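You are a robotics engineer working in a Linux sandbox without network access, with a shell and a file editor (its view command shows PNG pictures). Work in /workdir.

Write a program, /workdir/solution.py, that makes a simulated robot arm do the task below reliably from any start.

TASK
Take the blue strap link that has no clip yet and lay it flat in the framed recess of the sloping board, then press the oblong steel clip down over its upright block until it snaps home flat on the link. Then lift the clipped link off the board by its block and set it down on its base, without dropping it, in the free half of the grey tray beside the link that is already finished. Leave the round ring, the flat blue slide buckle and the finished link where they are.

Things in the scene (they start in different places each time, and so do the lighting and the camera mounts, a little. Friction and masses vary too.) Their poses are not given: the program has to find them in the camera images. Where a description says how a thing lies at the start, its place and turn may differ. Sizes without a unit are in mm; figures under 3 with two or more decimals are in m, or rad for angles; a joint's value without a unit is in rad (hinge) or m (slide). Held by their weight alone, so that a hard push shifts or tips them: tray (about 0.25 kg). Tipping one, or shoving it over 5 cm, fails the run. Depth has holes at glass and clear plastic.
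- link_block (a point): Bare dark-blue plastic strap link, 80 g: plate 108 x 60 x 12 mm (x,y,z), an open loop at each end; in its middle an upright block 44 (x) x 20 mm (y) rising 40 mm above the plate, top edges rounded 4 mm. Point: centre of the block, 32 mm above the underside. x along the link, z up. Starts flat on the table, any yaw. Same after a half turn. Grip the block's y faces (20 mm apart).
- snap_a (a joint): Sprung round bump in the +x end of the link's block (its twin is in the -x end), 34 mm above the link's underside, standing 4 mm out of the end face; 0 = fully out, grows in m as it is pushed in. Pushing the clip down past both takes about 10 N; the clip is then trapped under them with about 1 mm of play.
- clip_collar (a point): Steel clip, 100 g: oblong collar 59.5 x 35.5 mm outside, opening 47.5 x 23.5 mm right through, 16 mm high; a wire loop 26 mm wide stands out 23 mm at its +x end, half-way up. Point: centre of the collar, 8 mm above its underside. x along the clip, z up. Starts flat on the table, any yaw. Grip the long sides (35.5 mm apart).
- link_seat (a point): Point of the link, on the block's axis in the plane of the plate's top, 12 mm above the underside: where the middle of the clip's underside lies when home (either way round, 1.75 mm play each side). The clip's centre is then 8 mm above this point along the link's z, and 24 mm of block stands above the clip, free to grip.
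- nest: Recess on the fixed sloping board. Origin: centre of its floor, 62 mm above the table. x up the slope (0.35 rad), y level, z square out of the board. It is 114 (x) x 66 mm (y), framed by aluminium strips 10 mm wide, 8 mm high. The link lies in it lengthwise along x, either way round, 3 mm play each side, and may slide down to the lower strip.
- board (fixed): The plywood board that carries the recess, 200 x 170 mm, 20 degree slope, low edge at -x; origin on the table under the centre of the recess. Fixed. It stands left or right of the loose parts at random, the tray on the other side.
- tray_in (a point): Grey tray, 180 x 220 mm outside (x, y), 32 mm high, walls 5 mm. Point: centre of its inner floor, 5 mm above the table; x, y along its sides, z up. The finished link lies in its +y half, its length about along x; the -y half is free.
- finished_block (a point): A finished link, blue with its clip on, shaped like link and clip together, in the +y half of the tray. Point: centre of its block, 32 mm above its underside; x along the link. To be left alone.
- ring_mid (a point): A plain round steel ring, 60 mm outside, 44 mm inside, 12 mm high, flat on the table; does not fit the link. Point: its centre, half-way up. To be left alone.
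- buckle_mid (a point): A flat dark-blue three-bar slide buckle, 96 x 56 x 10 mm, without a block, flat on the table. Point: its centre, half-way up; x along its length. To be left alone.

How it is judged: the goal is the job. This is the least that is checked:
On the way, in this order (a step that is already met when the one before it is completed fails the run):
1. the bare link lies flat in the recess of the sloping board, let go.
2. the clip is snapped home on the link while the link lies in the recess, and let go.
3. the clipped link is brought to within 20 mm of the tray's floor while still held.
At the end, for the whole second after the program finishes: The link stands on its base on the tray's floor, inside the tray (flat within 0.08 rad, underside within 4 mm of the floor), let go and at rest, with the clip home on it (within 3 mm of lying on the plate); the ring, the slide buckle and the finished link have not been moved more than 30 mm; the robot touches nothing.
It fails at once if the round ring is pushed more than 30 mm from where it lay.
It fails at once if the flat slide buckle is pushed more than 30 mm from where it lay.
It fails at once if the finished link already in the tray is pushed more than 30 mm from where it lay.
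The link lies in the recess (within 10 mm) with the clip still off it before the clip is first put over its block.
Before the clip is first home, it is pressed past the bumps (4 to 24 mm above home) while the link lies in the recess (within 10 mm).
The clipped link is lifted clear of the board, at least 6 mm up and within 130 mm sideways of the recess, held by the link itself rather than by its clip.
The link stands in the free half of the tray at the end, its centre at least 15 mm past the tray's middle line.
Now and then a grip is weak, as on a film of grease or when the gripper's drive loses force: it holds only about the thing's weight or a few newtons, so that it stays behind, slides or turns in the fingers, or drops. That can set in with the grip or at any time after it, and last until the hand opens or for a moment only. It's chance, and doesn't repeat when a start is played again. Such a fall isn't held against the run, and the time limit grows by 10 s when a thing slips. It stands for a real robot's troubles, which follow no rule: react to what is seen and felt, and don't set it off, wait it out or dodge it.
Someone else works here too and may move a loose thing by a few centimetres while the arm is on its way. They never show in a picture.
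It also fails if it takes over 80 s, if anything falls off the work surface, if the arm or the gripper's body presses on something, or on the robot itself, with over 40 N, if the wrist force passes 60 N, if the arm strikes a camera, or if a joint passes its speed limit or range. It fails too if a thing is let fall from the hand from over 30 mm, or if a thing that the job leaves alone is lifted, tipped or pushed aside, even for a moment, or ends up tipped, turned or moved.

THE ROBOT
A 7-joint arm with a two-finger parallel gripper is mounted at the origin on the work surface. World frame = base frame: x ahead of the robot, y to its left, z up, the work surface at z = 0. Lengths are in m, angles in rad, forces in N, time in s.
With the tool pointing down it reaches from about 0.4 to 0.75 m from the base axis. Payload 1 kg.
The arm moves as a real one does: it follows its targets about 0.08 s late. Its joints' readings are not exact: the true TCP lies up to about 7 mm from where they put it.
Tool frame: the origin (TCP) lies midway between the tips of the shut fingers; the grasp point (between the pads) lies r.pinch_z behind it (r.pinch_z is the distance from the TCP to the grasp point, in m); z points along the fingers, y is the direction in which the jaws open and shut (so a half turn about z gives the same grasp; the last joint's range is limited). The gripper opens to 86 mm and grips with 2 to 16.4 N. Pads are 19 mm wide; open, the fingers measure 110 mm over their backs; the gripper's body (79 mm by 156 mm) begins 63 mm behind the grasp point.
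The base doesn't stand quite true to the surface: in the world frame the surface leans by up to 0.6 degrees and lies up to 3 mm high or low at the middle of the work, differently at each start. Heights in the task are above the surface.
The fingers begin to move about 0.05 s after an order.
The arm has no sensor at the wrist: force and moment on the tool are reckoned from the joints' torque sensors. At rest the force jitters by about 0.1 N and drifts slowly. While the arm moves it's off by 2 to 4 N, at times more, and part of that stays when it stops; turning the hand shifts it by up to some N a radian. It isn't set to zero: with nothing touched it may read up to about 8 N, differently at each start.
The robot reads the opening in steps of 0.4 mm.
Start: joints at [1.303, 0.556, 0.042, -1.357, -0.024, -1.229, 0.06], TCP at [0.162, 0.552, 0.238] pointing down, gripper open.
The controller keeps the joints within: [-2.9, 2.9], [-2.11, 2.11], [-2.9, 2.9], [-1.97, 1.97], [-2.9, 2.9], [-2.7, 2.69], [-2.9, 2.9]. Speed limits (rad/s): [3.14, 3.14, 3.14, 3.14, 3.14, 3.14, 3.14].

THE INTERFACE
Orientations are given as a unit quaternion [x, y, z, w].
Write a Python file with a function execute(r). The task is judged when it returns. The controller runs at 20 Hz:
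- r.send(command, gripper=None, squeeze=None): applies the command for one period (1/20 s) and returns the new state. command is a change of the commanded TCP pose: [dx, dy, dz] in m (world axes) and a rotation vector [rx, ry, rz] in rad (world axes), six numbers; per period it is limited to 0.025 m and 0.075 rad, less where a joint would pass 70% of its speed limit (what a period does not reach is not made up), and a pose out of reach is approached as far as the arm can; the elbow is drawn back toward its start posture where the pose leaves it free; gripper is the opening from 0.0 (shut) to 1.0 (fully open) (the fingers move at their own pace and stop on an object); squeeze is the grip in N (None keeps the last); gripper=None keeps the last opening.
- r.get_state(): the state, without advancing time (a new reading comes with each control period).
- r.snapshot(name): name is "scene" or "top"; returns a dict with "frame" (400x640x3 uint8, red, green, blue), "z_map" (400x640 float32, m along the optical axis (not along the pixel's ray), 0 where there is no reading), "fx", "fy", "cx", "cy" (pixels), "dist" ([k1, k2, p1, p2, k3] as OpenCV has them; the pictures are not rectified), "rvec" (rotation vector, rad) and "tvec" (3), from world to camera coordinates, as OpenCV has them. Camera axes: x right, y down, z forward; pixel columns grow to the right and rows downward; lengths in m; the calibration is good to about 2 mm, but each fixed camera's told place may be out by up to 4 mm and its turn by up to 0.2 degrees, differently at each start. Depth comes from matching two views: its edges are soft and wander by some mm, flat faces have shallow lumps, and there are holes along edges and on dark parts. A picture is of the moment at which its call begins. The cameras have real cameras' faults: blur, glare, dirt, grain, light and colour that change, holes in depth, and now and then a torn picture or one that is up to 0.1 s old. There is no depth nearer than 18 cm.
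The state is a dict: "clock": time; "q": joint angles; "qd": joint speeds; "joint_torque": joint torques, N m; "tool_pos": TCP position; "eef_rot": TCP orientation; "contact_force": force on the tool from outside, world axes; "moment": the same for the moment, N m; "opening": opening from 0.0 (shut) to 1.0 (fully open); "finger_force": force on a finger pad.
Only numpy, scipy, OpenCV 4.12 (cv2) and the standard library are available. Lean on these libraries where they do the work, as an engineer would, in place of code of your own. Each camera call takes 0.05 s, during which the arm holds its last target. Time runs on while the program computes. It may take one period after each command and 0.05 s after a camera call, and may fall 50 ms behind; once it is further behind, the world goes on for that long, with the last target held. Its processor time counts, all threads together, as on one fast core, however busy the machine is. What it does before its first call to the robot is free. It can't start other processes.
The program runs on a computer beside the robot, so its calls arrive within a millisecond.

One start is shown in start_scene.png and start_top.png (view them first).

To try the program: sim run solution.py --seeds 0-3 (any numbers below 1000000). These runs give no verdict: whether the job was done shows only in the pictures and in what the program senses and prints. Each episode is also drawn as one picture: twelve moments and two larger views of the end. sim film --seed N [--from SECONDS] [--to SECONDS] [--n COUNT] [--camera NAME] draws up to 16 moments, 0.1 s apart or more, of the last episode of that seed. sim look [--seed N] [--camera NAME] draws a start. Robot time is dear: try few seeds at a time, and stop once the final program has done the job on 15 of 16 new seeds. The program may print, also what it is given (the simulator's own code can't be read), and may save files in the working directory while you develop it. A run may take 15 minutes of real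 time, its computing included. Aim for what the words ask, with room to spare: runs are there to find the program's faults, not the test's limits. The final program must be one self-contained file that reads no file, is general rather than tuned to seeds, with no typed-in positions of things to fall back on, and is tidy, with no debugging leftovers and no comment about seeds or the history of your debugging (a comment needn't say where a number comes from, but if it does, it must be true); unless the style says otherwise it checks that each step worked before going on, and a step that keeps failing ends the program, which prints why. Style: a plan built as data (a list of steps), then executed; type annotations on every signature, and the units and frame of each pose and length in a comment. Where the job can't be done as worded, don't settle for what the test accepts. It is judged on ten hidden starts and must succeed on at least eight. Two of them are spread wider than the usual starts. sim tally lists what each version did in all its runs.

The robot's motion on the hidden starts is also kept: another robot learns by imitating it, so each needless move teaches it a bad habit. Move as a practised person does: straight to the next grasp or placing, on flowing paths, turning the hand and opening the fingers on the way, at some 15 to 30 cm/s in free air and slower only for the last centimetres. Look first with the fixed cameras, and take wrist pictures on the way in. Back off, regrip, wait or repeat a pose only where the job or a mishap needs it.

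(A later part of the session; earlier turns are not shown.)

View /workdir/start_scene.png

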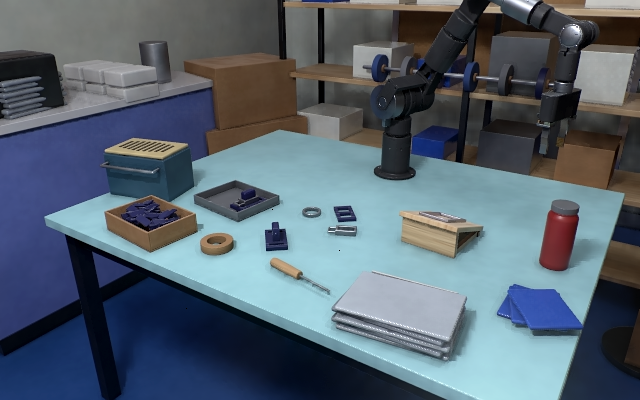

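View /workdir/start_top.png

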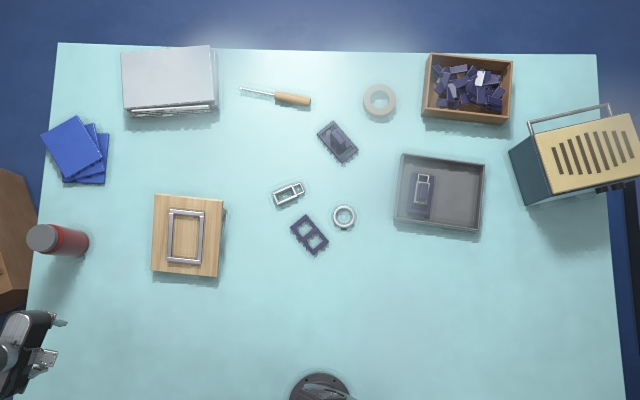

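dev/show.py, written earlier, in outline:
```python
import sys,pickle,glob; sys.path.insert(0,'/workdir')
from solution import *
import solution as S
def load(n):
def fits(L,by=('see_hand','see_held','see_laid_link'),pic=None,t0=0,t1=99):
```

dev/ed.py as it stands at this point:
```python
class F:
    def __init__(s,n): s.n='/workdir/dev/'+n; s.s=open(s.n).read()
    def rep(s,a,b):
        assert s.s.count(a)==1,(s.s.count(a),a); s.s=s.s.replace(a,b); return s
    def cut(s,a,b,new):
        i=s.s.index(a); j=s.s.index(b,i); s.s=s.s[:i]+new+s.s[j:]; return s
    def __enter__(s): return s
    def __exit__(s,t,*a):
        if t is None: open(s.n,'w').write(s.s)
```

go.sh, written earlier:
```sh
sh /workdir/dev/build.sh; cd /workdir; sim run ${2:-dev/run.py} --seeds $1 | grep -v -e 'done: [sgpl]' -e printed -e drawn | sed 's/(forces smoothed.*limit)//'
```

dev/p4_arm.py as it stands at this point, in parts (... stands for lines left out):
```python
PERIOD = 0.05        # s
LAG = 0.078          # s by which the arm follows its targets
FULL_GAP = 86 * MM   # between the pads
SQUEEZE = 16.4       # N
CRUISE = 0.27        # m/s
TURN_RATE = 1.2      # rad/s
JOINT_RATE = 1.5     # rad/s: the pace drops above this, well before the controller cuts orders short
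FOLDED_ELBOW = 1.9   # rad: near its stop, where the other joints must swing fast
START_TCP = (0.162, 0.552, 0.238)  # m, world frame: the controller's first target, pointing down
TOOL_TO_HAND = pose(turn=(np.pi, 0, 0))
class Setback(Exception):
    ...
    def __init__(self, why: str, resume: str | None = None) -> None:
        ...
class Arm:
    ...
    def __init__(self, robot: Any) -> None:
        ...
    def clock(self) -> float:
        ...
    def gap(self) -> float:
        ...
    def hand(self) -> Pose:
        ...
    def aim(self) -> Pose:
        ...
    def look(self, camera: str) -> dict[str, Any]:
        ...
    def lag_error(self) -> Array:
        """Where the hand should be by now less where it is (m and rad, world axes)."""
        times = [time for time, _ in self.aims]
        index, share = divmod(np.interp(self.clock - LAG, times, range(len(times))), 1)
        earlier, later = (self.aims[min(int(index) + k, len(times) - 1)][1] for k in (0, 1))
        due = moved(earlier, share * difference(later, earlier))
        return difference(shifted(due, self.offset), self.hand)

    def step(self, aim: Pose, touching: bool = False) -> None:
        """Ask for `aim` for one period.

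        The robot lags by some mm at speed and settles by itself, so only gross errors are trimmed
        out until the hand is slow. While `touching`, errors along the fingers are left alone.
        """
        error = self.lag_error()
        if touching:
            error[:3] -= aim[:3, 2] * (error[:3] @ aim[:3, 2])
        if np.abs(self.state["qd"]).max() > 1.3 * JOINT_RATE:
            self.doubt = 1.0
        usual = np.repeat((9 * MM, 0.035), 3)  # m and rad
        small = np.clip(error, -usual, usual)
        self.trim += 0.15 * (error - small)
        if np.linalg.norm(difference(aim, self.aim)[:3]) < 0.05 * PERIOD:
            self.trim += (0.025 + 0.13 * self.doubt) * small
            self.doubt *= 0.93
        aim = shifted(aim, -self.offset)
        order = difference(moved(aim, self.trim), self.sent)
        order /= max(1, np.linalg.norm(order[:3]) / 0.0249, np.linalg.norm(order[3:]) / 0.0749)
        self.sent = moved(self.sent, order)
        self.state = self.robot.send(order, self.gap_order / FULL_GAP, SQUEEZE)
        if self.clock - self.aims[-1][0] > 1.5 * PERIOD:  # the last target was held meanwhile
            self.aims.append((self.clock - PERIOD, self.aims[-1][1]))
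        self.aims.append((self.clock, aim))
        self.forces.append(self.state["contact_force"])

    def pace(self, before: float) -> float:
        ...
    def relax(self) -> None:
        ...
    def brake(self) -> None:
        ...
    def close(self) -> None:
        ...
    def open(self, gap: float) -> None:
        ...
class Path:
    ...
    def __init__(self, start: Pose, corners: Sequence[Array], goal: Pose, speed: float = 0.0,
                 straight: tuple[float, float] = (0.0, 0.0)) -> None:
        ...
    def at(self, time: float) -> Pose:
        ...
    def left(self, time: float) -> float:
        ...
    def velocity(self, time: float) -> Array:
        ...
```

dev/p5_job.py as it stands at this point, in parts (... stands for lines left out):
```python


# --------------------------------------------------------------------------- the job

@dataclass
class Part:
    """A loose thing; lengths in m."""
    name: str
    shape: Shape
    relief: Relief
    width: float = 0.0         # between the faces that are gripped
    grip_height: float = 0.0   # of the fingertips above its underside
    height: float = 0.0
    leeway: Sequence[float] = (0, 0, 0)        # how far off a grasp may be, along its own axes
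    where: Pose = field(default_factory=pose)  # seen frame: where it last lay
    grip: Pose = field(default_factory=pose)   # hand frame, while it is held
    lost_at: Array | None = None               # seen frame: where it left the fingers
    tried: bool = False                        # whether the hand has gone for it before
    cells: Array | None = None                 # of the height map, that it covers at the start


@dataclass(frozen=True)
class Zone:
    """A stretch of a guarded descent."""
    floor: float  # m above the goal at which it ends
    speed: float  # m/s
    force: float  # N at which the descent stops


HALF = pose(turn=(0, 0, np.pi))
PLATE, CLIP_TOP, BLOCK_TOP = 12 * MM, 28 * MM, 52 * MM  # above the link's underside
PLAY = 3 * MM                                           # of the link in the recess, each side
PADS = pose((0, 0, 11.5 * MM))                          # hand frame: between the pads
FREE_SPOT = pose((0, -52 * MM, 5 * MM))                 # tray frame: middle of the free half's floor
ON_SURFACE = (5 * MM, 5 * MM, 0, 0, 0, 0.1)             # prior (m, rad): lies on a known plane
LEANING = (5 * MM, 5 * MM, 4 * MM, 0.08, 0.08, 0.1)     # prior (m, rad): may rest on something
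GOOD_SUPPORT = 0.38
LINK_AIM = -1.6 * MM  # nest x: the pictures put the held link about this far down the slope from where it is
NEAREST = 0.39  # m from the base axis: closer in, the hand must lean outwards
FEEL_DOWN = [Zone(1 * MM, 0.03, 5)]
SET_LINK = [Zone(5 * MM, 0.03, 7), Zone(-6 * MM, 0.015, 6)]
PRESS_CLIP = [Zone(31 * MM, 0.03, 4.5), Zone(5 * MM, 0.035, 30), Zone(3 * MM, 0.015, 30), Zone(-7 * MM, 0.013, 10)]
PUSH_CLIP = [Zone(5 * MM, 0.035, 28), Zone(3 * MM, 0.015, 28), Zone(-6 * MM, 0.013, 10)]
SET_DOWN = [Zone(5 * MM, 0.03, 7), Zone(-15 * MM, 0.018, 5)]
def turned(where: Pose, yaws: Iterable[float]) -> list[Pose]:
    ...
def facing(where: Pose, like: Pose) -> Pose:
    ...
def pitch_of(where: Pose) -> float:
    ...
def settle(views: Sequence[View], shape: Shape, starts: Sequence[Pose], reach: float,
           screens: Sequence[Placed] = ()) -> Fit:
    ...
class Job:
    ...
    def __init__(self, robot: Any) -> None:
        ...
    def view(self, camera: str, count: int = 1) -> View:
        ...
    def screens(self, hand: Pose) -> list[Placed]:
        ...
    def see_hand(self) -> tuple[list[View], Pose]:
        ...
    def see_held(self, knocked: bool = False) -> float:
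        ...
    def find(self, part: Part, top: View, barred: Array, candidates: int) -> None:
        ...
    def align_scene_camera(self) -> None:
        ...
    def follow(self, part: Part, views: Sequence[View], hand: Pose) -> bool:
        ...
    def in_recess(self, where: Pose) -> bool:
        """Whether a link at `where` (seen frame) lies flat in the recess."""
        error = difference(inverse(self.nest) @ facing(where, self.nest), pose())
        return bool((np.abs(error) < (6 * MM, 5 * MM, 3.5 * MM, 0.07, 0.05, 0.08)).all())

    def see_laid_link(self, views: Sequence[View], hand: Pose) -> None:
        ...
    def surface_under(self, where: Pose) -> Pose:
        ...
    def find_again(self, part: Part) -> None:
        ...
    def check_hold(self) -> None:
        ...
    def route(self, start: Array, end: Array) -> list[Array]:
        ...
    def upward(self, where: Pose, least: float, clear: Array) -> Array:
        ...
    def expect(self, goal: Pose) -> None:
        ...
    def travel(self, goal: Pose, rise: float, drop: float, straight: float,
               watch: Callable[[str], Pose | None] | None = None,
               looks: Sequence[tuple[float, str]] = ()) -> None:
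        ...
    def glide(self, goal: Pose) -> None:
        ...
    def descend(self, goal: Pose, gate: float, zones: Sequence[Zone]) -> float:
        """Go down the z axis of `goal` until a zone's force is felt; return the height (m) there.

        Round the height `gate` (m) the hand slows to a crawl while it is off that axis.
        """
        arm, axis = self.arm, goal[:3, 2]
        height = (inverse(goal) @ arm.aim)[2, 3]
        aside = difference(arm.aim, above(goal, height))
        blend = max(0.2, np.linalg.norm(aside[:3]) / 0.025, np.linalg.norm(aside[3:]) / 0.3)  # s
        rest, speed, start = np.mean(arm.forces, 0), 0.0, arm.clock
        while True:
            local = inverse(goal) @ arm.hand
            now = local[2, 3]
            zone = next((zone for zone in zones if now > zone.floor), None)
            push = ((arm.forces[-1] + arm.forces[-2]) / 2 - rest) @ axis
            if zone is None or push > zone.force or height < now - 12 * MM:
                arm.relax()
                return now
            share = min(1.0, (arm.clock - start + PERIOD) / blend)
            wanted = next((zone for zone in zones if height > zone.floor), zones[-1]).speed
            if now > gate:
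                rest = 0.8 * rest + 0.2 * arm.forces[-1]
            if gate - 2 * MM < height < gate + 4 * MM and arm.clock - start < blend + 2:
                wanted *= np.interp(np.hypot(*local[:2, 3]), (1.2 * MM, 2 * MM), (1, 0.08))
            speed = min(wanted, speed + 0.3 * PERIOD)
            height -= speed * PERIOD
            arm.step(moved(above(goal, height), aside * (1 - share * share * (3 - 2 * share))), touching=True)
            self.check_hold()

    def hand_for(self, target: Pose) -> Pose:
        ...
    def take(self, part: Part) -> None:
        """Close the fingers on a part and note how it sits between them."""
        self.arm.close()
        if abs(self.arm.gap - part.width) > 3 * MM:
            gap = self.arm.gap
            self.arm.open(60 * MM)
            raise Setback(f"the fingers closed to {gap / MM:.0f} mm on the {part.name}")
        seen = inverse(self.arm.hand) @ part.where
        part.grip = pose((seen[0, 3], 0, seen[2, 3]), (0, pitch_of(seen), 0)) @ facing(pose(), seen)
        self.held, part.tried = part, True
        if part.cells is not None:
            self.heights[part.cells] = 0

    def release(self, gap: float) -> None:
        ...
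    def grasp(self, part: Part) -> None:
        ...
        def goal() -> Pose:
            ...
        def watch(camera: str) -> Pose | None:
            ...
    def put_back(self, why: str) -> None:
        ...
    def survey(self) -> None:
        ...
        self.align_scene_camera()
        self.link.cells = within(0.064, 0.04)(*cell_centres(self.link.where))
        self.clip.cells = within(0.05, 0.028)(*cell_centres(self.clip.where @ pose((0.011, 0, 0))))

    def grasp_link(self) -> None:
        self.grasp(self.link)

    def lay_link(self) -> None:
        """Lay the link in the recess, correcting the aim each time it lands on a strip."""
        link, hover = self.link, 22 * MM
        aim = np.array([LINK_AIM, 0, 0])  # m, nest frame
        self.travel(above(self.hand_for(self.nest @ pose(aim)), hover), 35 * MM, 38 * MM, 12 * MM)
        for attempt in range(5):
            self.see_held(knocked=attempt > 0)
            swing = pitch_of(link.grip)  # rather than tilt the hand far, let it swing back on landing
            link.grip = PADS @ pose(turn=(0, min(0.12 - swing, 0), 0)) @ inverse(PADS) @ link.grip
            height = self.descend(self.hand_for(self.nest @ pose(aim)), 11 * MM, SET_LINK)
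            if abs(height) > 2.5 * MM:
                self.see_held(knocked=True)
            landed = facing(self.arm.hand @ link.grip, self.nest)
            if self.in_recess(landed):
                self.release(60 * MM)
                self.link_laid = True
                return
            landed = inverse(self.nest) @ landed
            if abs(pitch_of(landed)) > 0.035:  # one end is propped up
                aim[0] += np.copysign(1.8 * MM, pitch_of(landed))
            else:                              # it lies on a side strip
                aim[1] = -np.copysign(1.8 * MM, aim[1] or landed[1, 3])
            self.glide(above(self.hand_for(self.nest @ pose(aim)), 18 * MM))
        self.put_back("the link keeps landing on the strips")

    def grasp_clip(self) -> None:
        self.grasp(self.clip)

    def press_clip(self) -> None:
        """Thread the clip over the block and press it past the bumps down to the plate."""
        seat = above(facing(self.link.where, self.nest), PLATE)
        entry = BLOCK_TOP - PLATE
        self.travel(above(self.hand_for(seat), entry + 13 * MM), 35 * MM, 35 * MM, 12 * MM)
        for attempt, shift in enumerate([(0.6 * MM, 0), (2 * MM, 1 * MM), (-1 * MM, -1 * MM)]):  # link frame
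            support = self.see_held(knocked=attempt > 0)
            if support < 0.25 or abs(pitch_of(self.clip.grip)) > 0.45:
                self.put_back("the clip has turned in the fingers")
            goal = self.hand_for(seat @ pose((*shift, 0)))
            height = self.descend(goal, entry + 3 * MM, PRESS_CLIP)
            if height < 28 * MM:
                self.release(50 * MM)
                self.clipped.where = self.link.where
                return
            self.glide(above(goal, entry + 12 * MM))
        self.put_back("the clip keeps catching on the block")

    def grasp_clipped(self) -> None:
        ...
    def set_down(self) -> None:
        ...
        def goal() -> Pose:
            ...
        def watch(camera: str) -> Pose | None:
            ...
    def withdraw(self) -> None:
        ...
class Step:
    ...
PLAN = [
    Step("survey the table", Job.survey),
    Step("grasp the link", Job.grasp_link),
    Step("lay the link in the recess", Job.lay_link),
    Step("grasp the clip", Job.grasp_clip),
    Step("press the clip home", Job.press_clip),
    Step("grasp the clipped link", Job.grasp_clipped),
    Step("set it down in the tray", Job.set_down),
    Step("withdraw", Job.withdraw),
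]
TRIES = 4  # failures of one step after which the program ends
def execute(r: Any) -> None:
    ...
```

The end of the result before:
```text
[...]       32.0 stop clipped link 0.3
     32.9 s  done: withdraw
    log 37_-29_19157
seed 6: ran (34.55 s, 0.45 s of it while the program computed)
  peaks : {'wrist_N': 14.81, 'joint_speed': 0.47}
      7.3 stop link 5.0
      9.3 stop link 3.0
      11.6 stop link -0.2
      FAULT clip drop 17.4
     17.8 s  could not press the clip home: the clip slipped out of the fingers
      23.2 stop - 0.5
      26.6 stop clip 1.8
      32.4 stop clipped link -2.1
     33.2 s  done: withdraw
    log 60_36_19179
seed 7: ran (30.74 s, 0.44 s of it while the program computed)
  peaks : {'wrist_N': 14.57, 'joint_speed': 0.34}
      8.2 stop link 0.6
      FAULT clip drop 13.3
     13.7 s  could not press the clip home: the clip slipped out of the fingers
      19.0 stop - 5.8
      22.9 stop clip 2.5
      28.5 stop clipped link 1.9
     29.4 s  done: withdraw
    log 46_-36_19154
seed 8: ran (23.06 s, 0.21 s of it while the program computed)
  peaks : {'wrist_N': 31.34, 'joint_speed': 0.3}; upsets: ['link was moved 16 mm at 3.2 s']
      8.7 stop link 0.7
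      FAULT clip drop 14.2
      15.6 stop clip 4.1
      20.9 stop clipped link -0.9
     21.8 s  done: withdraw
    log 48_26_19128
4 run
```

```bash
cd /workdir/dev && python3 show.py 19179 trace 5.6 11.7; python3 show.py 19179 all 5 12 | cut -c1-200
```

```bash
cd /workdir && sim film --seed 6 --from 17 --to 28 --n 16 --camera scene
```

```text
5.63 hand [-20.6 -15.8  85.   22.8  16.7  72.3] err [-10.8  -4.4   5.3] F [ 4.  -1.5  0.5] gap 20.1 ff 16.4
5.68 hand [-16.3  -7.6  83.1  18.4  12.   44.6] err [-10.2  -1.8   6.6] F [ 3.1 -2.   1.3] gap 20.1 ff 16.4
5.73 hand [-11.9  -1.9  80.4  14.2   7.3  25.1] err [-8.3  0.2  8.4] F [ 2.2 -0.9  1.5] gap 20.1 ff 16.4
5.78 hand [-7.5  1.1 77.4  9.5  1.5 13.4] err [-5.1  1.4 10.6] F [ 1.3 -2.6  1.7] gap 20.1 ff 16.4
5.83 hand [-4.9  3.  73.2  7.4 -0.8  6.5] err [-2.7  3.  11.1] F [ 3.8 -2.4  2. ] gap 20.1 ff 16.4
5.88 hand [-5.   2.7 67.7  4.2  0.9  3.6] err [-2.8  2.7  9.1] F [ 4.4 -1.3  0.5] gap 20.1 ff 16.4
5.93 hand [-5.9  1.5 62.3  1.   4.2  1.9] err [-3.7  1.5  6.3] F [ 2.4 -3.5  0.3] gap 20.1 ff 16.4
5.98 hand [-4.5  1.7 58.9  1.7  2.2  1.2] err [-2.3  1.7  4.7] F [ 2.3 -1.9 -0.2] gap 20.1 ff 16.4
6.03 hand [-2.5  2.1 57.4  3.3 -1.4  0.9] err [-0.4  2.1  4.1] F [ 2.8 -0.6  0.4] gap 20.1 ff 16.4
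6.08 hand [-1.5  2.2 56.4  3.6 -2.9  0.5] err [0.7 2.2 4. ] F [ 3.2 -1.6  1.5] gap 20.1 ff 16.4
6.13 hand [-0.8  2.4 55.   4.  -4.2  0.6] err [1.4 2.4 3.3] F [ 3.8 -1.2  1.8] gap 20.1 ff 16.4
6.28 hand [-5.7 -0.6 52.4 -0.3  0.3 -0.4] err [-0.9  0.1  0.9] F [ 3.3 -1.6  1.6] gap 20.1 ff 16.4
6.33 hand [-5.1  0.1 52.3  0.5 -0.6  0.8] err [-1.2  0.7  2.3] F [ 3.7 -1.2  1.7] gap 20.1 ff 16.4
6.38 hand [-5.3  0.4 50.7  0.9  1.9  1.3] err [-2.4  0.8  2.1] F [ 3.1 -1.   2. ] gap 20.1 ff 16.4
6.43 hand [-6.2 -1.4 47.7 -1.8  8.2 -0.1] err [-3.8 -1.   0.7] F [ 1.5 -3.1  1.3] gap 20.1 ff 16.4
6.48 hand [-5.  -3.1 45.8 -3.5 10.3 -2.5] err [-2.6 -2.7  0.3] F [ 2.  -3.   0.1] gap 20.1 ff 16.4
6.53 hand [-2.8 -4.1 45.4 -4.1  8.8 -3.9] err [-0.4 -3.7  1.4] F [ 1.6 -3.5  0.8] gap 20.1 ff 16.4
6.58 hand [-2.1 -3.7 44.8 -3.5  8.  -3.9] err [ 0.3 -3.3  2.2] F [ 2.7 -2.8  0.9] gap 20.1 ff 16.4
6.63 hand [-2.7 -2.1 43.2 -1.6  8.3 -2.8] err [-0.3 -1.7  2.2] F [ 2.1 -2.9  0.2] gap 20.1 ff 16.4
6.68 hand [-3.4 -0.7 41.9 -0.   9.2 -1.9] err [-1.  -0.3  1.5] F [ 2.  -2.6 -0.1] gap 20.1 ff 16.4
6.73 hand [-2.7  0.4 41.4  1.6  7.2 -1. ] err [-0.2  0.7  2.3] F [ 3.3 -2.1  0.5] gap 20.1 ff 16.4
6.78 hand [-1.6  0.8 40.8  2.6  5.  -0.7] err [0.8 1.2 3.2] F [ 2.9 -1.6  1. ] gap 20.1 ff 16.4
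6.83 hand [-1.1  0.9 39.6  2.9  4.4 -1. ] err [1.3 1.3 3.1] F [ 2.9 -2.  -0.1] gap 20.1 ff 16.4
6.88 hand [-0.8  1.1 38.5  3.1  4.3 -1.3] err [1.6 1.4 2.2] F [ 2.8 -2.   0.4] gap 20.1 ff 16.4
6.93 hand [-0.3  1.5 37.8  3.7  3.2 -1.1] err [2.2 1.9 2.7] F [ 3.6 -2.1  0.8] gap 20.1 ff 16.4
6.98 hand [-0.2  1.8 37.1  4.1  2.6 -0.7] err [2.2 2.2 3.5] F [ 3.5 -2.   0.9] gap 20.1 ff 16.4
7.03 hand [-0.8  1.8 35.9  3.8  3.3  0.6] err [1.7 2.2 3.7] F [ 1.6 -1.7  4.9] gap 20.1 ff 16.4
7.08 hand [-0.7  2.  35.4  4.1  2.9 -0. ] err [1.8 2.4 4. ] F [ 0.9 -2.2  6.7] gap 20.1 ff 16.4
7.13 hand [-0.4  2.1 34.7  4.6  1.9  0.1] err [2.1 2.5 4. ] F [ 1.4 -2.4  7.1] gap 20.1 ff 16.4
7.18 hand [-1.1  1.9 33.1  4.2  3.2  0.7] err [1.4 2.3 3.2] F [ 2.1 -2.3  6.7] gap 20.1 ff 16.4
7.23 hand [-1.5  1.8 32.4  3.4  3.9  0.1] err [1.  2.2 3.3] F [ 2.  -2.7  8.3] gap 20.1 ff 16.4
7.28 hand [-1.4  1.8 32.3  3.2  4.1  0.3] err [1.1 2.2 4. ] F [ 0.8 -2.5 15. ] gap 20.1 ff 16.4
7.33 hand [-1.5  1.8 32.3  2.1  4.1  0.4] err [ 1.1  2.2 -1. ] F [ 0.5 -2.6 18.2] gap 20.1 ff 16.4
7.48 hand [-1.1  1.7 31.3  2.2  2.5  1.4] err [ 1.2  2.1 -1.9] F [ 3.7 -2.2  8.1] gap 20.1 ff 16.4
7.53 hand [-1.4  1.6 31.3  1.5  2.4  2.5] err [ 1.6  2.3 -4.6] F [ 4.7 -2.1  5.6] gap 20.1 ff 16.4
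7.58 hand [-3.5 -0.3 31.5 -1.8  8.   1.3] err [-0.   0.7 -6.7] F [ 4.2 -2.1  0.8] gap 20.1 ff 16.4
7.63 hand [-6.5 -2.9 32.6 -5.9 16.2 -2.7] err [-2.7 -1.6 -7.4] F [ 3.  -3.4  0.8] gap 20.1 ff 16.4
7.68 hand [-6.5 -2.7 35.3 -4.7 16.4 -0.4] err [-2.4 -1.2 -5.9] F [ 3.3 -1.7  0.5] gap 20.1 ff 16.4
7.73 hand [-5.4 -2.4 38.7 -2.8 14.5 -0.6] err [-1.2 -0.8 -3.1] F [ 3.3 -1.6  1.2] gap 20.1 ff 16.4
7.78 hand [-4.  -2.  41.  -0.7 11.9 -1.1] err [ 0.1 -0.4 -0.8] F [ 3.2 -1.9  0.6] gap 20.1 ff 16.4
7.93 hand [-4.2 -2.2 41.  -1.3 14.  -1.5] err [-0.6 -1.   0.1] F [ 3.7 -2.3  0.9] gap 20.1 ff 16.4
7.98 hand [-6.1 -2.  40.7 -2.3 21.2 -0.3] err [-3.  -1.  -0.2] F [ 3.9 -1.5  1.2] gap 20.1 ff 16.4
8.03 hand [-9.8 -2.5 39.9 -5.6 40.9 -0.5] err [-7.3 -1.6 -1.1] F [ 1.1 -2.7  0.5] gap 20.1 ff 16.4
8.08 hand [-10.   -2.2  39.   -5.6  60.9  -0.7] err [-8.1 -1.5 -2.1] F [ 1.3 -1.9  1.1] gap 20.1 ff 16.4
8.13 hand [-7.2 -2.8 39.  -4.9 78.8 -3. ] err [-5.8 -2.2 -1.8] F [ 1.2 -3.1  0.7] gap 20.1 ff 16.4
8.18 hand [-3.3 -4.2 39.7 -4.5 92.6 -6.6] err [-2.2 -3.7 -0.6] F [ 3.1 -3.2  0.5] gap 20.1 ff 16.4
8.23 hand [ 0.1 -5.5 39.9 -4.1 99.6 -9.4] err [ 1.1 -5.   0. ] F [ 4.3 -2.9  0.6] gap 20.1 ff 16.4
8.28 hand [  0.8  -6.2  39.4  -5.  103.1  -9.4] err [ 1.9 -5.7 -0.2] F [ 3.8 -2.8  0.2] gap 20.1 ff 16.4
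8.33 hand [ -1.3  -5.   38.9  -5.1 107.   -5.5] err [-0.2 -4.5 -0.8] F [ 2.3 -2.7  0.5] gap 20.1 ff 16.4
8.38 hand [ -3.3  -1.8  38.6  -2.3 108.7  -0.1] err [-2.2 -1.3 -1.2] F [ 2.4 -2.4  0.3] gap 20.1 ff 16.4
8.43 hand [ -4.4   0.4  38.8  -0.4 109.2   2.1] err [-3.3  0.9 -1. ] F [ 2.7 -1.1  0.5] gap 20.1 ff 16.4
8.48 hand [ -4.2   0.6  39.2  -0.5 108.7   2.6] err [-3.1  1.1 -0.5] F [ 2.4 -2.2  0.9] gap 20.1 ff 16.4
8.53 hand [ -2.6   0.2  39.7  -0.5 106.4   1.6] err [-1.6  0.7  0.3] F [ 2.9 -1.9  0.9] gap 20.1 ff 16.4
8.58 hand [ -1.6  -0.6  39.9  -1.2 105.4   0.3] err [-0.6 -0.1  1.2] F [ 3.1 -2.1  1.5] gap 20.1 ff 16.4
8.63 hand [ -0.8  -0.7  39.9  -0.7 104.3  -0.7] err [ 0.2 -0.2  2.5] F [ 2.6 -1.9  0.9] gap 20.1 ff 16.4
8.68 hand [ -0.    0.3  39.4   1.6 102.4  -0.8] err [1.  0.8 3.5] F [ 2.7 -1.3  1. ] gap 20.1 ff 16.4
8.73 hand [  0.1   1.1  38.6   3.3 101.9  -1. ] err [1.2 1.6 4.3] F [ 2.7 -1.7  1.2] gap 20.1 ff 16.4
8.78 hand [  0.7   1.6  38.1   4.9 100.6  -1.3] err [1.8 2.1 5.4] F [ 2.3 -1.9  1.2] gap 20.1 ff 16.4
8.83 hand [ 1.9  2.2 37.7  6.9 97.9 -2. ] err [3.1 2.7 6.6] F [ 2.4 -2.1  1.4] gap 20.1 ff 16.4
8.88 hand [ 2.8  2.2 37.2  8.  96.1 -2.5] err [4.  2.7 7. ] F [ 2.9 -2.7  1.4] gap 20.1 ff 16.4
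8.93 hand [ 2.5  1.6 36.4  7.3 96.8 -2.9] err [3.8 2.1 6.8] F [ 2.8 -2.5  2. ] gap 20.1 ff 16.4
8.98 hand [ 2.3  1.6 36.   6.7 96.8 -3.5] err [3.7 2.1 7.2] F [ 2.4 -1.5  5.6] gap 20.1 ff 16.4
9.03 hand [ 2.1  1.7 35.5  6.3 96.7 -2.4] err [3.5 2.2 7.4] F [ 2.5 -1.8  6.2] gap 20.1 ff 16.4
9.08 hand [ 1.3  1.8 34.   6.3 97.9 -2. ] err [2.8 2.3 6.6] F [ 2.9 -2.   5.8] gap 20.1 ff 16.4
9.13 hand [ -0.1   1.7  32.    5.4 100.1  -0.9] err [1.7 2.2 5.3] F [ 2.  -2.2  4.6] gap 20.1 ff 16.4
9.18 hand [ -0.9   1.7  30.8   4.1 101.5  -0.9] err [1.  2.2 4.7] F [ 1.4 -2.9  8.9] gap 20.1 ff 16.4
9.23 hand [ -0.9   1.7  30.8   3.9 101.5  -1.1] err [1.  2.2 5.4] F [ 0.9 -3.  10.9] gap 20.1 ff 16.4
9.28 hand [ -0.9   1.7  30.7   3.4 101.7  -1. ] err [ 1.   2.2 -1. ] F [ 0.5 -3.4 13.5] gap 20.1 ff 16.4
9.43 hand [ -0.2   1.4  30.4   2.5 101.3   0.9] err [ 0.9  2.  -2. ] F [ 3.2 -3.4  6.1] gap 20.1 ff 16.4
9.48 hand [ -1.    0.9  30.4   0.1 104.5   2.8] err [ 0.4  1.5 -5.1] F [ 5.2 -3.4  4.2] gap 20.1 ff 16.4
9.53 hand [ -7.3  -1.4  30.7  -8.2 131.5   4.1] err [-5.3 -0.8 -9.4] F [ 3.1 -2.6  1.5] gap 20.1 ff 16.4
9.58 hand [ -8.4  -1.4  32.  -11.  163.8   7.6] err [ -5.9  -0.9 -11.2] F [ 5.3 -1.2 -1.4] gap 20.1 ff 16.4
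9.63 hand [ -6.3  -3.2  36.2  -9.3 197.3   0. ] err [-4.1 -2.7 -8.8] F [ 1.6 -2.4 -0.5] gap 20.1 ff 16.4
9.68 hand [  0.1  -6.4  40.   -9.4 211.   -5.8] err [ 1.6 -5.9 -5.1] F [ 2.8 -2.9  1.5] gap 20.1 ff 16.4
9.73 hand [  3.8  -7.9  41.6  -8.8 217.4  -9.3] err [ 4.9 -7.4 -3.3] F [ 3.9 -2.9  0.1] gap 20.1 ff 16.4
9.78 hand [  1.2  -8.   41.7 -10.6 227.3  -8.2] err [ 2.4 -7.5 -4.1] F [ 3.2 -3.9 -0.1] gap 20.1 ff 16.4
9.83 hand [ -3.1  -5.3  41.6  -9.5 235.3  -4. ] err [-1.7 -4.8 -5.2] F [ 2.  -2.7 -1. ] gap 20.1 ff 16.4
9.88 hand [ -5.5  -1.6  41.9  -5.2 238.1   0.1] err [-4.2 -1.1 -5.4] F [ 1.3 -1.9 -0.2] gap 20.1 ff 16.4
9.93 hand [ -5.7  -0.1  42.6  -2.4 238.3   1.2] err [-4.5  0.4 -4.8] F [ 0.9 -1.2 -0.2] gap 20.1 ff 16.4
9.98 hand [ -4.5  -0.8  43.4  -2.2 237.4  -0.3] err [-3.5 -0.3 -3.7] F [ 1.8 -1.4 -0.7] gap 20.1 ff 16.4
10.03 hand [ -2.6  -1.6  44.5  -2.6 234.2  -1.5] err [-1.9 -1.1 -2.2] F [ 2.4 -1.2 -0.5] gap 20.1 ff 16.4
10.08 hand [ -1.5  -0.9  45.7  -1.  231.8  -1.5] err [-1.1 -0.4 -0.9] F [ 2.5 -0.9  0.9] gap 20.1 ff 16.4
10.23 hand [  0.3   0.5  48.    2.1 229.9  -0.5] err [-0.9  1.6  1.7] F [ 2.6 -1.8  0.6] gap 20.1 ff 16.4
10.28 hand [  0.8   0.   48.1   1.1 229.1  -1.2] err [0.1 1.2 3.4] F [ 2.4 -2.4  0.8] gap 20.1 ff 16.4
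10.33 hand [  2.1   0.3  47.8   2.3 224.8  -2.6] err [2.  1.5 4.9] F [ 2.3 -2.8  0.7] gap 20.1 ff 16.4
10.38 hand [  3.2   1.1  47.1   5.2 219.1  -3.6] err [3.5 2.3 6. ] F [ 2.5 -2.7  0.8] gap 20.1 ff 16.4
10.43 hand [  1.8   0.6  45.9   4.1 219.7  -3.5] err [2.4 1.8 4.7] F [ 2.4 -2.8  1.2] gap 20.1 ff 16.4
10.48 hand [ -0.2   0.2  44.5   2.5 222.4  -3. ] err [0.8 1.4 3. ] F [ 3.  -1.8  0.4] gap 20.1 ff 16.4
10.53 hand [ -1.1  -0.   43.9   1.8 223.6  -2.6] err [0.  1.2 3. ] F [ 2.4 -2.3  0.3] gap 20.1 ff 16.4
10.58 hand [ -0.6   0.2  43.9   2.7 221.8  -2.4] err [0.5 1.5 4.5] F [ 2.5 -2.1  1.1] gap 20.1 ff 16.4
10.63 hand [  0.1   0.3  43.4   3.8 219.9  -2.8] err [1.3 1.6 5.1] F [ 2.4 -1.9  1.5] gap 20.1 ff 16.4
10.68 hand [ -0.2  -0.2  42.6   3.2 220.5  -3.3] err [1.2 1.  4.3] F [ 1.5 -2.2  1.2] gap 20.1 ff 16.4
10.73 hand [ -0.7  -0.8  42.    2.2 221.5  -3.6] err [0.8 0.4 4.5] F [ 1.5 -2.2  1.5] gap 20.1 ff 16.4
10.78 hand [ -0.7  -0.7  41.6   2.6 221.   -3.6] err [0.9 0.5 5.7] F [ 1.3 -2.3  1.7] gap 20.1 ff 16.4
10.83 hand [ -0.4  -0.4  41.2   3.9 219.6  -3.7] err [1.3 0.9 6.9] F [ 2.1 -2.5  1.3] gap 20.1 ff 16.4
10.88 hand [ -0.3  -0.1  40.7   4.9 218.6  -3.8] err [1.6 1.1 7.9] F [ 1.6 -2.1  1.1] gap 20.1 ff 16.4
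10.93 hand [ -0.3  -0.1  39.6   5.  218.1  -3.8] err [1.7 1.1 8.3] F [ 1.5 -3.   1.3] gap 20.1 ff 16.4
10.98 hand [ -0.8  -0.2  37.7   4.7 218.5  -3.8] err [1.7 1.1 7.1] F [ 1.6 -2.6  0.8] gap 20.1 ff 16.4
11.03 hand [ -2.2  -0.7  35.6   2.8 221.1  -3.6] err [0.8 0.5 5.5] F [ 1.9 -2.9  1.1] gap 20.1 ff 16.4
11.08 hand [ -3.3  -1.2  33.9   1.3 223.1  -3.4] err [0.1 0.1 4.4] F [ 2.4 -3.6  0.2] gap 20.1 ff 16.4
11.13 hand [ -3.5  -1.1  32.9   1.2 223.   -3.2] err [0.1 0.2 4. ] F [ 2.3 -3.3  0.4] gap 20.1 ff 16.4
11.18 hand [ -3.6  -0.9  32.    1.3 222.7  -3. ] err [0.3 0.3 4. ] F [ 2.8 -3.   0.2] gap 20.1 ff 16.4
11.23 hand [ -3.7  -0.9  31.2   1.2 222.8  -3. ] err [0.3 0.3 3.9] F [ 3.4 -2.8  0.6] gap 20.1 ff 16.4
11.28 hand [ -4.1  -1.   30.2   0.8 223.2  -3. ] err [0.2 0.2 3.6] F [ 3.4 -2.9  0.7] gap 20.1 ff 16.4
11.33 hand [ -4.4  -1.1  29.3   0.5 223.7  -2.7] err [0.  0.1 3.4] F [ 3.  -2.7  2.4] gap 20.1 ff 16.4
11.38 hand [ -4.4  -1.   29.3   0.  223.3  -3.6] err [0.1 0.2 4.1] F [ 2.6 -3.4  3.7] gap 20.1 ff 16.4
11.43 hand [ -4.5  -1.   29.   -0.2 223.4  -3.6] err [0.  0.3 4.5] F [ 2.1 -3.5  6.5] gap 20.1 ff 16.4
11.48 hand [ -4.9  -0.9  28.5  -0.2 223.9  -3.8] err [-0.2  0.3  4.7] F [ 1.8 -3.6  6.5] gap 20.1 ff 16.4
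11.53 hand [ -5.5  -0.9  27.6  -0.4 224.8  -3.6] err [-0.6  0.3  4.4] F [ 3.8 -2.9 21. ] gap 20.1 ff 16.4
11.58 hand [ -5.4  -0.8  27.6  -0.4 224.5  -2.6] err [-0.6  0.4 -1. ] F [ 1.8 -3.9  8.7] gap 20.1 ff 16.4
11.63 hand [ -5.4  -0.8  27.6  -0.9 224.9  -2.5] err [-0.6  0.4 -1. ] F [ 2.  -3.8  9.1] gap 20.1 ff 16.4
11.68 hand [ -5.1  -0.4  26.4   0.2 223.8  -0.4] err [ 0.   0.8 -2.1] F [ 3.8 -3.   2. ] gap 24.0 ff 0.0
6.23 see_hand HAND ['s', 't'] sup 0.63 d [-0.3  0.6  2.2  0.   0.   0. ] at [578.1 367.2 115.4] nest off [ 4.4 -0.5  4.8]
6.23 see_held LINK ['s', 't'] sup 0.58 d [ 0.3  0.4  2.3 -0.  -7.9  0.7] at [588.5 366.9  90.1] nest [ -3.1   1.9  27.5   3.4 -10.3   1.4]
6.23 see_held LINK ['s', 't'] sup 0.62 d [ 1.9  0.3  1.8  0.  52.   0.7] at [588.7 366.8  90.3] nest [ -2.8   1.8  27.6   3.4 -30.4   1.3]
7.43 see_hand HAND ['s', 't'] sup 0.65 d [ 0.   0.8  2.6  0.  -0.  -0. ] at [589.1 367.   94.3] nest off [ 1.1 -0.9  4.3]
7.43 see_held LINK ['s', 't'] sup 0.50 d [ 1.7 -0.3  3.6 -0.  -5.5  0.3] at [599.8 365.9  73. ] nest [ 1.9  1.8  7.5  2.2 -8.9  1.5]
7.43 see_held LINK ['s', 't'] sup 0.49 d [ 3.7  0.6  0.7  0.  41.8  0.8] at [602.5 365.   68.5] nest [   3.     1.1    2.4    2.1 -121.7    2. ]
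7.88 see_hand HAND ['s', 't'] sup 0.65 d [ 0.4 -0.4  2.  -0.   0.   0. ] at [583.4 363.7 102.5] nest off [ 1.8 -0.8  3.4]
7.88 see_held LINK ['s', 't'] sup 0.48 d [ 0.2  0.1  0.6 -0.  -2.2  0.3] at [594.  362.9  81.7] nest [-0.4 -1.6 17.6 -0.4 -2.8 -0. ]
7.88 see_held LINK ['s', 't'] sup 0.54 d [  0.2   0.2  -0.7   0.  -12.5   0.3] at [595.6 361.4  77.5] nest [ -0.3  -3.   13.1  -0.5 -93.   -0. ]
9.38 see_hand HAND ['s', 't'] sup 0.46 d [ 1.1 -0.5  2.  -0.   0.   0. ] at [590.3 366.5  93.8] nest off [ 2.4 -0.5  2.9]
9.38 see_held LINK ['s', 't'] sup 0.40 d [ 2.7 -0.9 -1.8  0.   2.4  0.4] at [603.3 364.6  66.7] nest [ 3.1  0.8  0.4  3.1 -1.   0.7]
9.38 see_held LINK ['s', 't'] sup 0.47 d [ 4.2  0.2  2.2  0.  35.2  0.8] at [604.1 364.1  68.7] nest [   4.5    0.4    2.     2.9 -128.3    0.9]
10.18 see_hand HAND ['s', 't'] sup 0.56 d [ 2.1  0.4  0.4 -0.   0.  -0. ] at [584.7 364.4 109.2] nest off [ 3.4 -0.7  2.9]
10.18 see_held LINK ['s', 't'] sup 0.51 d [ 0.3 -0.6  1.2 -0.   5.6  0.7] at [595.1 363.   83.7] nest [ 1.3 -1.4 19.1  0.1  7.3  1.6]
10.18 see_held LINK ['s', 't'] sup 0.52 d [-0.5 -0.7 -1.2 -0.  -3.3  0.1] at [596.3 361.3  77.8] nest [  0.6  -3.   13.2  -0.2 -81.6   1.1]
```

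```text
picture: /workdir/pics/part_5_6.png
```

```bash
cd /workdir/dev && cat > t17.py <<'E'
from show import *
ids=sys.argv[1:] or '17973 18125 17995 17963 18045 18042 18071 18139 18463 18464 18466 18517 18520 18821 18787 18818 19157 19179 19154 19128'.split()
E=[]
for n in ids:
    L=load(n); N=L['nest']; f=[f for f in L['fits'] if f['by']=='see_held'][0]; g=inverse(f['hand'])@f['where']@f['placed'][0][1]
    rows=[]
    for l,m in zip(L['log'],L['log'][1:]):
        if f['t']<l['clock']<f['t']+2.5:
            h=shifted(hand_of(l),l['off']); aim=shifted(m['aim'],l['off']); z=mm(facing(h@g,N),N)[2]
            rows.append((l['clock']-f['t'],z,*mm(h,aim)[:2],*(mm(aim,N)[:2])))
            if z<7.5: break
    r=np.array(rows); k=np.argmax(r[:,1]<8.7)
    print(n,(N[:2,3]*100).round(),'shift',r[-1,4:]-r[0,4:],'t %.2f'%r[k,0],'entry',r[k,2:4],'x',r[::2,2],'y',r[::2,3]); E.append(r[k,2:4])
print(np.mean(E,0),np.std(E,0))
E
python3 t17.py
```

View /workdir/pics/part_5_6.png

```text
17973 [ 38. -30.] shift [5.2 2.7] t 0.80 entry [1.5 1.7] x [-2.3 -5.5 -8.4 -5.2 -3.  -1.3 -0.   1.1] y [-0.8 -2.9 -3.1 -0.8 -0.5 -0.3  0.1  1.1]
18125 [60. 36.] shift [ 2.3 -0. ] t 0.70 entry [0.8 0.1] x [-1.1 -1.7 -1.7  1.4 -0.2  0.2  0.7  1.6  1.9] y [-0.1  1.1 -1.  -0.6  0.3  0.4  0.1  0.8  1.8]
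17995 [ 47. -37.] shift [4.2 3.4] t 0.65 entry [0.7 0.2] x [-0.3 -1.9 -1.5  0.3 -0.3  0.3  0.7] y [ 0.  -3.  -3.  -0.4 -1.3 -0.   0.2]
17963 [49. 27.] shift [ 1.4 -2. ] t 0.70 entry [-0.3  0. ] x [ 0.7  0.4  1.2  1.7 -0.   0.7 -0.2 -0.2] y [ 0.8  2.7  0.4  0.4  0.3  0.3  0.  -0.1]
18045 [ 41. -40.] shift [2.9 0.9] t 0.65 entry [0.7 0.7] x [ 1.3 -0.8 -0.6 -0.8 -0.2  0.3  0.7] y [-1.2 -2.3 -1.3 -1.  -0.   0.2  0.7]
18042 [54. 39.] shift [ 2.  -2.4] t 0.75 entry [0.4 0.1] x [-0.3 -3.1 -0.4  0.6 -0.8 -0.1  0.4  0.4] y [ 0.1  2.5 -2.1 -1.3  0.3 -0.2 -0.2  0.3]
18071 [46. 39.] shift [ 5.1 -2. ] t 0.70 entry [ 0.3 -0.3] x [-0.6 -5.1  0.   1.1 -1.1 -0.1  0.3] y [-0.1  2.  -2.4 -1.8  0.1 -0.4 -0.3]
18139 [ 60. -24.] shift [4.1 5. ] t 0.75 entry [1.5 2.1] x [-0.4 -1.1 -1.4 -0.  -0.4  1.4  0.4  1.5  1.9] y [-0.  -2.7 -4.2 -1.9 -0.8  0.   2.5  2.1  0.2]
18463 [ 38. -30.] shift [3.5 2.6] t 0.85 entry [1.2 1.5] x [-2.3 -5.2 -5.8 -4.4 -3.4 -2.9 -1.2  0.1  1.2] y [-1.  -3.8 -3.2 -1.6  0.6  0.1  0.5  0.4  1.5]
18464 [60. 36.] shift [-0.2  0.1] t 0.80 entry [1.2 0.3] x [ 0.5  0.1 -1.   0.3  0.   0.4  0.7  1.2] y [ 0.2  0.8 -0.2 -0.3 -0.4 -0.   0.1  0.3]
18466 [ 47. -37.] shift [2.5 3.2] t 0.65 entry [0.5 0.2] x [-0.3 -1.6 -0.8 -0.1 -0.2  0.5  0.5] y [-0.1 -3.5 -2.3 -0.8 -1.2  0.2  0.2]
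18517 [46. 39.] shift [ 3.3 -1.9] t 0.65 entry [ 0.3 -0.2] x [-0.8 -3.2 -1.3  0.9 -0.6 -0.2  0.3] y [-0.4  1.9 -1.9 -1.7 -0.2 -0.3 -0.2]
18520 [ 60. -24.] shift [2.1 5. ] t 0.65 entry [0.4 2.6] x [-0.3 -0.4 -0.8 -0.1 -0.1  0.3  0.4] y [-0.2 -3.5 -4.1 -1.  -0.7  1.5  2.6]
18821 [60. 36.] shift [2.  0.2] t 0.80 entry [3.2 2.7] x [-0.8 -2.1 -2.7 -0.  -1.   0.5  1.6  3.1  2.9] y [ 0.1  0.9 -2.8 -3.4 -0.5  1.   1.5  2.7  2.8]
18787 [ 47. -37.] shift [4.2 3.4] t 0.65 entry [0.6 0.4] x [-0.4 -2.  -1.6  0.2 -0.3  0.3  0.6] y [ 0.  -3.  -3.1 -0.4 -1.2 -0.1  0.4]
18818 [49. 27.] shift [ 1.2 -2. ] t 0.65 entry [0.6 0.5] x [ 0.5 -0.5 -1.  -0.2 -0.6  0.4  0.6] y [ 0.9  2.4 -1.  -0.9  0.1  0.2  0.5]
19157 [ 38. -30.] shift [-4.4  0.7] t 0.60 entry [-0.8  0.1] x [ 0.6 -0.4 -0.5 -0.6 -0.8 -0.8 -0.7] y [-0.7 -0.4 -0.   0.1 -0.1  0.   0.1]
19179 [60. 36.] shift [2.4 0.3] t 0.80 entry [1.7 2.2] x [-0.9 -2.4 -2.6  0.3 -1.   0.8  1.6  2.2  1.8] y [ 0.1  0.8 -2.7 -3.3 -0.3  1.2  1.4  2.2  2.4]
19154 [ 47. -37.] shift [4.1 3.3] t 0.65 entry [0.6 0.3] x [-0.4 -2.  -1.5  0.2 -0.2  0.3  0.6] y [ 0.  -3.  -3.1 -0.5 -1.2 -0.1  0.3]
19128 [49. 27.] shift [ 1.1 -2. ] t 0.65 entry [0.8 0.5] x [ 0.5 -0.4 -0.8 -0.  -0.4  0.5  0.8] y [ 0.9  2.4 -0.9 -0.8  0.2  0.2  0.5]
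[0.8 0.8] [0.8 0.9]
```

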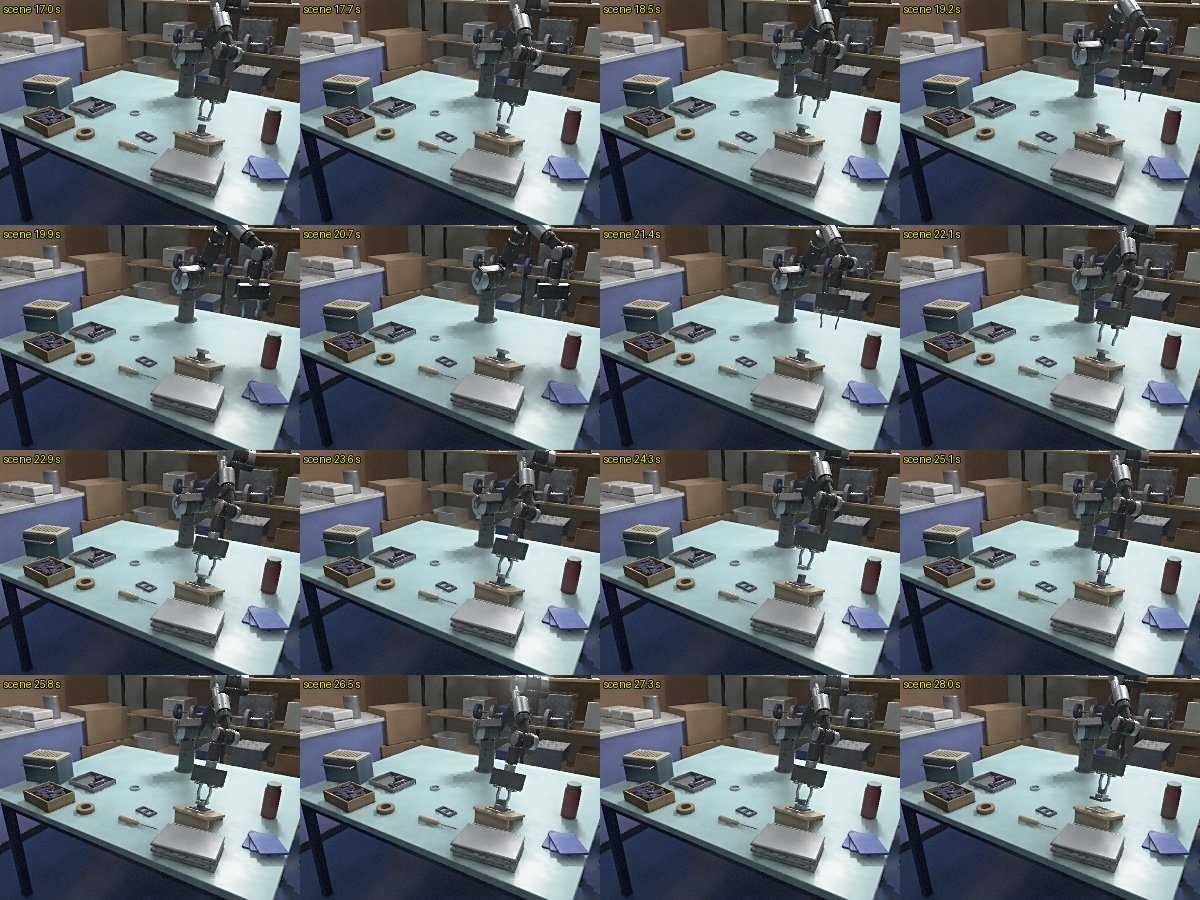

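```bash
cd /workdir/dev && python3 - <<'E'
from ed import F
with F('p4_arm.py') as f:
    f.rep("def step(self, aim: Pose, touching: bool = False) -> None:","def step(self, aim: Pose, touching: bool = False, steady: bool = True) -> None:")
    f.rep("""out until the hand is slow. While `touching`, errors along the fingers are left alone.""","""out until the hand is slow and `steady`. While `touching`, errors along the fingers are left alone.""")
    f.rep("        if np.linalg.norm(difference(aim, self.aim)[:3]) < 0.05 * PERIOD:","        if steady and np.linalg.norm(difference(aim, self.aim)[:3]) < 0.05 * PERIOD:")
with F('p5_job.py') as f:
    f.rep("""            arm.step(moved(above(goal, height), aside * (1 - share * share * (3 - 2 * share))), touching=True)
""","""            arm.step(moved(above(goal, height), aside * (1 - share * share * (3 - 2 * share))),
                     touching=True, steady=arm.clock - start > blend + 0.25)
""")
    f.rep('''    lost_at: Array | None = None   ''','''    lean: float = 0.0                          # rad: its pitch in the hand when it was gripped
    lost_at: Array | None = None   ''')
    f.rep('''        part.grip = pose((seen[0, 3], 0, seen[2, 3]), (0, pitch_of(seen), 0)) @ facing(pose(), seen)
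''','''        part.lean = pitch_of(seen)
        part.grip = pose((seen[0, 3], 0, seen[2, 3]), (0, part.lean, 0)) @ facing(pose(), seen)
''')
    f.rep("@dataclass\nclass Part:","@dataclass(eq=False)\nclass Part:")
    f.rep('''covers at the start
''','''covers at the start

    @property
    def swing(self) -> float:
        """Angle (rad) by which it has turned about the pads since it was gripped."""
        return pitch_of(self.grip) - self.lean

    def swing_back(self) -> None:
        """Count on it turning back square between the pads as it lands."""
        self.grip = PADS @ pose(turn=(0, -self.swing, 0)) @ inverse(PADS) @ self.grip
''')
    f.cut('    def lay_link','    def grasp_clip(','''    def lay_link(self) -> None:
        """Lay the link in the recess, correcting the aim each time it lands on a strip."""
        link, hover = self.link, 26 * MM
        aim = np.array([LINK_AIM, 0, 0])  # m, nest frame
        self.travel(above(self.hand_for(self.nest @ pose(aim)), hover), 35 * MM, 34 * MM, 12 * MM)
        landed = None
        for _ in range(5):
            self.see_held(knocked=landed is not None)
            if landed is not None and abs(link.swing) > 0.035:  # one end was propped up
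                aim[0] += np.copysign(1.2 * MM, link.swing)
            elif landed is not None:                            # it lay on a side strip
                aim[1] = -np.copysign(1.6 * MM, aim[1] or (inverse(self.nest) @ landed)[1, 3])
            lead = np.clip(link.swing, -0.075, 0.075) * 35 * MM  # m: so that a raised end clears its strip
            link.swing_back()
            goal = self.hand_for(self.nest @ pose(aim + (lead, 0, 0)))
            if self.descend(goal, 10 * MM, SET_LINK) < -2.5 * MM:  # it has slid in the fingers
                self.see_held(knocked=True)
            landed = self.arm.hand @ link.grip
            if self.in_recess(landed):
                self.release(60 * MM)
                self.link_laid = True
                return
            self.glide(above(goal, 22 * MM))
        self.put_back("the link keeps landing on the strips")

''')
    f.rep("(6 * MM, 5 * MM, 3.5 * MM, 0.07, 0.05, 0.08)","(8 * MM, 5 * MM, 3.2 * MM, 0.07, 0.05, 0.08)")
    f.rep('''            goal = self.hand_for(seat @ pose((*shift, 0)))
''','''            if abs(self.clip.swing) < 0.06:
                self.clip.swing_back()
            goal = self.hand_for(seat @ pose((*shift, 0)))
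''')
    f.rep("abs(pitch_of(self.clip.grip)) > 0.45:","abs(self.clip.swing) > 0.45:")
E
sh go.sh 6,12,13,14,15,16,17,18 | tee ../out.txt
```

```text
seed 6: ran (23.37 s, 0.22 s of it while the program computed)
  peaks : {'wrist_N': 13.0, 'joint_speed': 0.47}
      7.5 stop link 1.6
      15.4 stop clip 1.2
      21.2 stop clipped link -1.1
     22.1 s  done: withdraw
    log 60_36_19417
seed 12: ran (21.25 s, 0.25 s of it while the program computed)
  peaks : {'wrist_N': 14.85, 'joint_speed': 0.23}
      7.7 stop link 0.8
      14.7 stop clip 0.3
      19.1 stop clipped link 0.4
     19.9 s  done: withdraw
    log 60_-24_19410
seed 13: ran (27.44 s, 0.29 s of it while the program computed)
  peaks : {'wrist_N': 13.81, 'joint_speed': 0.68}; upsets: ['link was moved 32 mm at 2.4 s']
      8.5 stop link 0.1
      18.4 stop clip -3.0
      24.8 stop clipped link 2.4
     26.1 s  done: withdraw
    log 36_-33_19451
seed 14: ran (26.02 s, 0.22 s of it while the program computed)
  peaks : {'wrist_N': 13.19, 'joint_speed': 0.38}
      8.5 stop link 1.7
      17.4 stop clip 1.8
      23.8 stop clipped link -0.2
     24.7 s  done: withdraw
    log 41_-39_19428
seed 15: ran (22.42 s, 0.22 s of it while the program computed)
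  peaks : {'wrist_N': 16.28, 'joint_speed': 0.34}
      7.4 stop link 1.6
      14.8 stop clip 0.7
      20.2 stop clipped link 0.5
     21.1 s  done: withdraw
    log 51_28_19497
seed 16: ran (23.85 s, 0.25 s of it while the program computed)
  peaks : {'wrist_N': 13.94, 'joint_speed': 0.47}; upsets: ['link was moved 20 mm at 2.2 s']
      8.3 stop link -0.2
      16.8 stop clip 1.3
      21.6 stop clipped link 5.7
     22.6 s  done: withdraw
    log 57_-35_19514
seed 17: ran (23.37 s, 0.23 s of it while the program computed)
  peaks : {'wrist_N': 13.64, 'joint_speed': 0.56}
      7.5 stop link 1.5
      15.3 stop clip 2.2
      21.2 stop clipped link -0.6
     22.1 s  done: withdraw
    log 61_29_19517
seed 18: ran (23.29 s, 0.24 s of it while the program computed)
  peaks : {'wrist_N': 12.95, 'joint_speed': 0.24}; upsets: ['link was moved 35 mm at 3.0 s']
      7.8 stop link 0.8
      16.0 stop clip 0.5
      21.1 stop clipped link -0.5
     22.0 s  done: withdraw
    log 58_-31_19531
8 run
```

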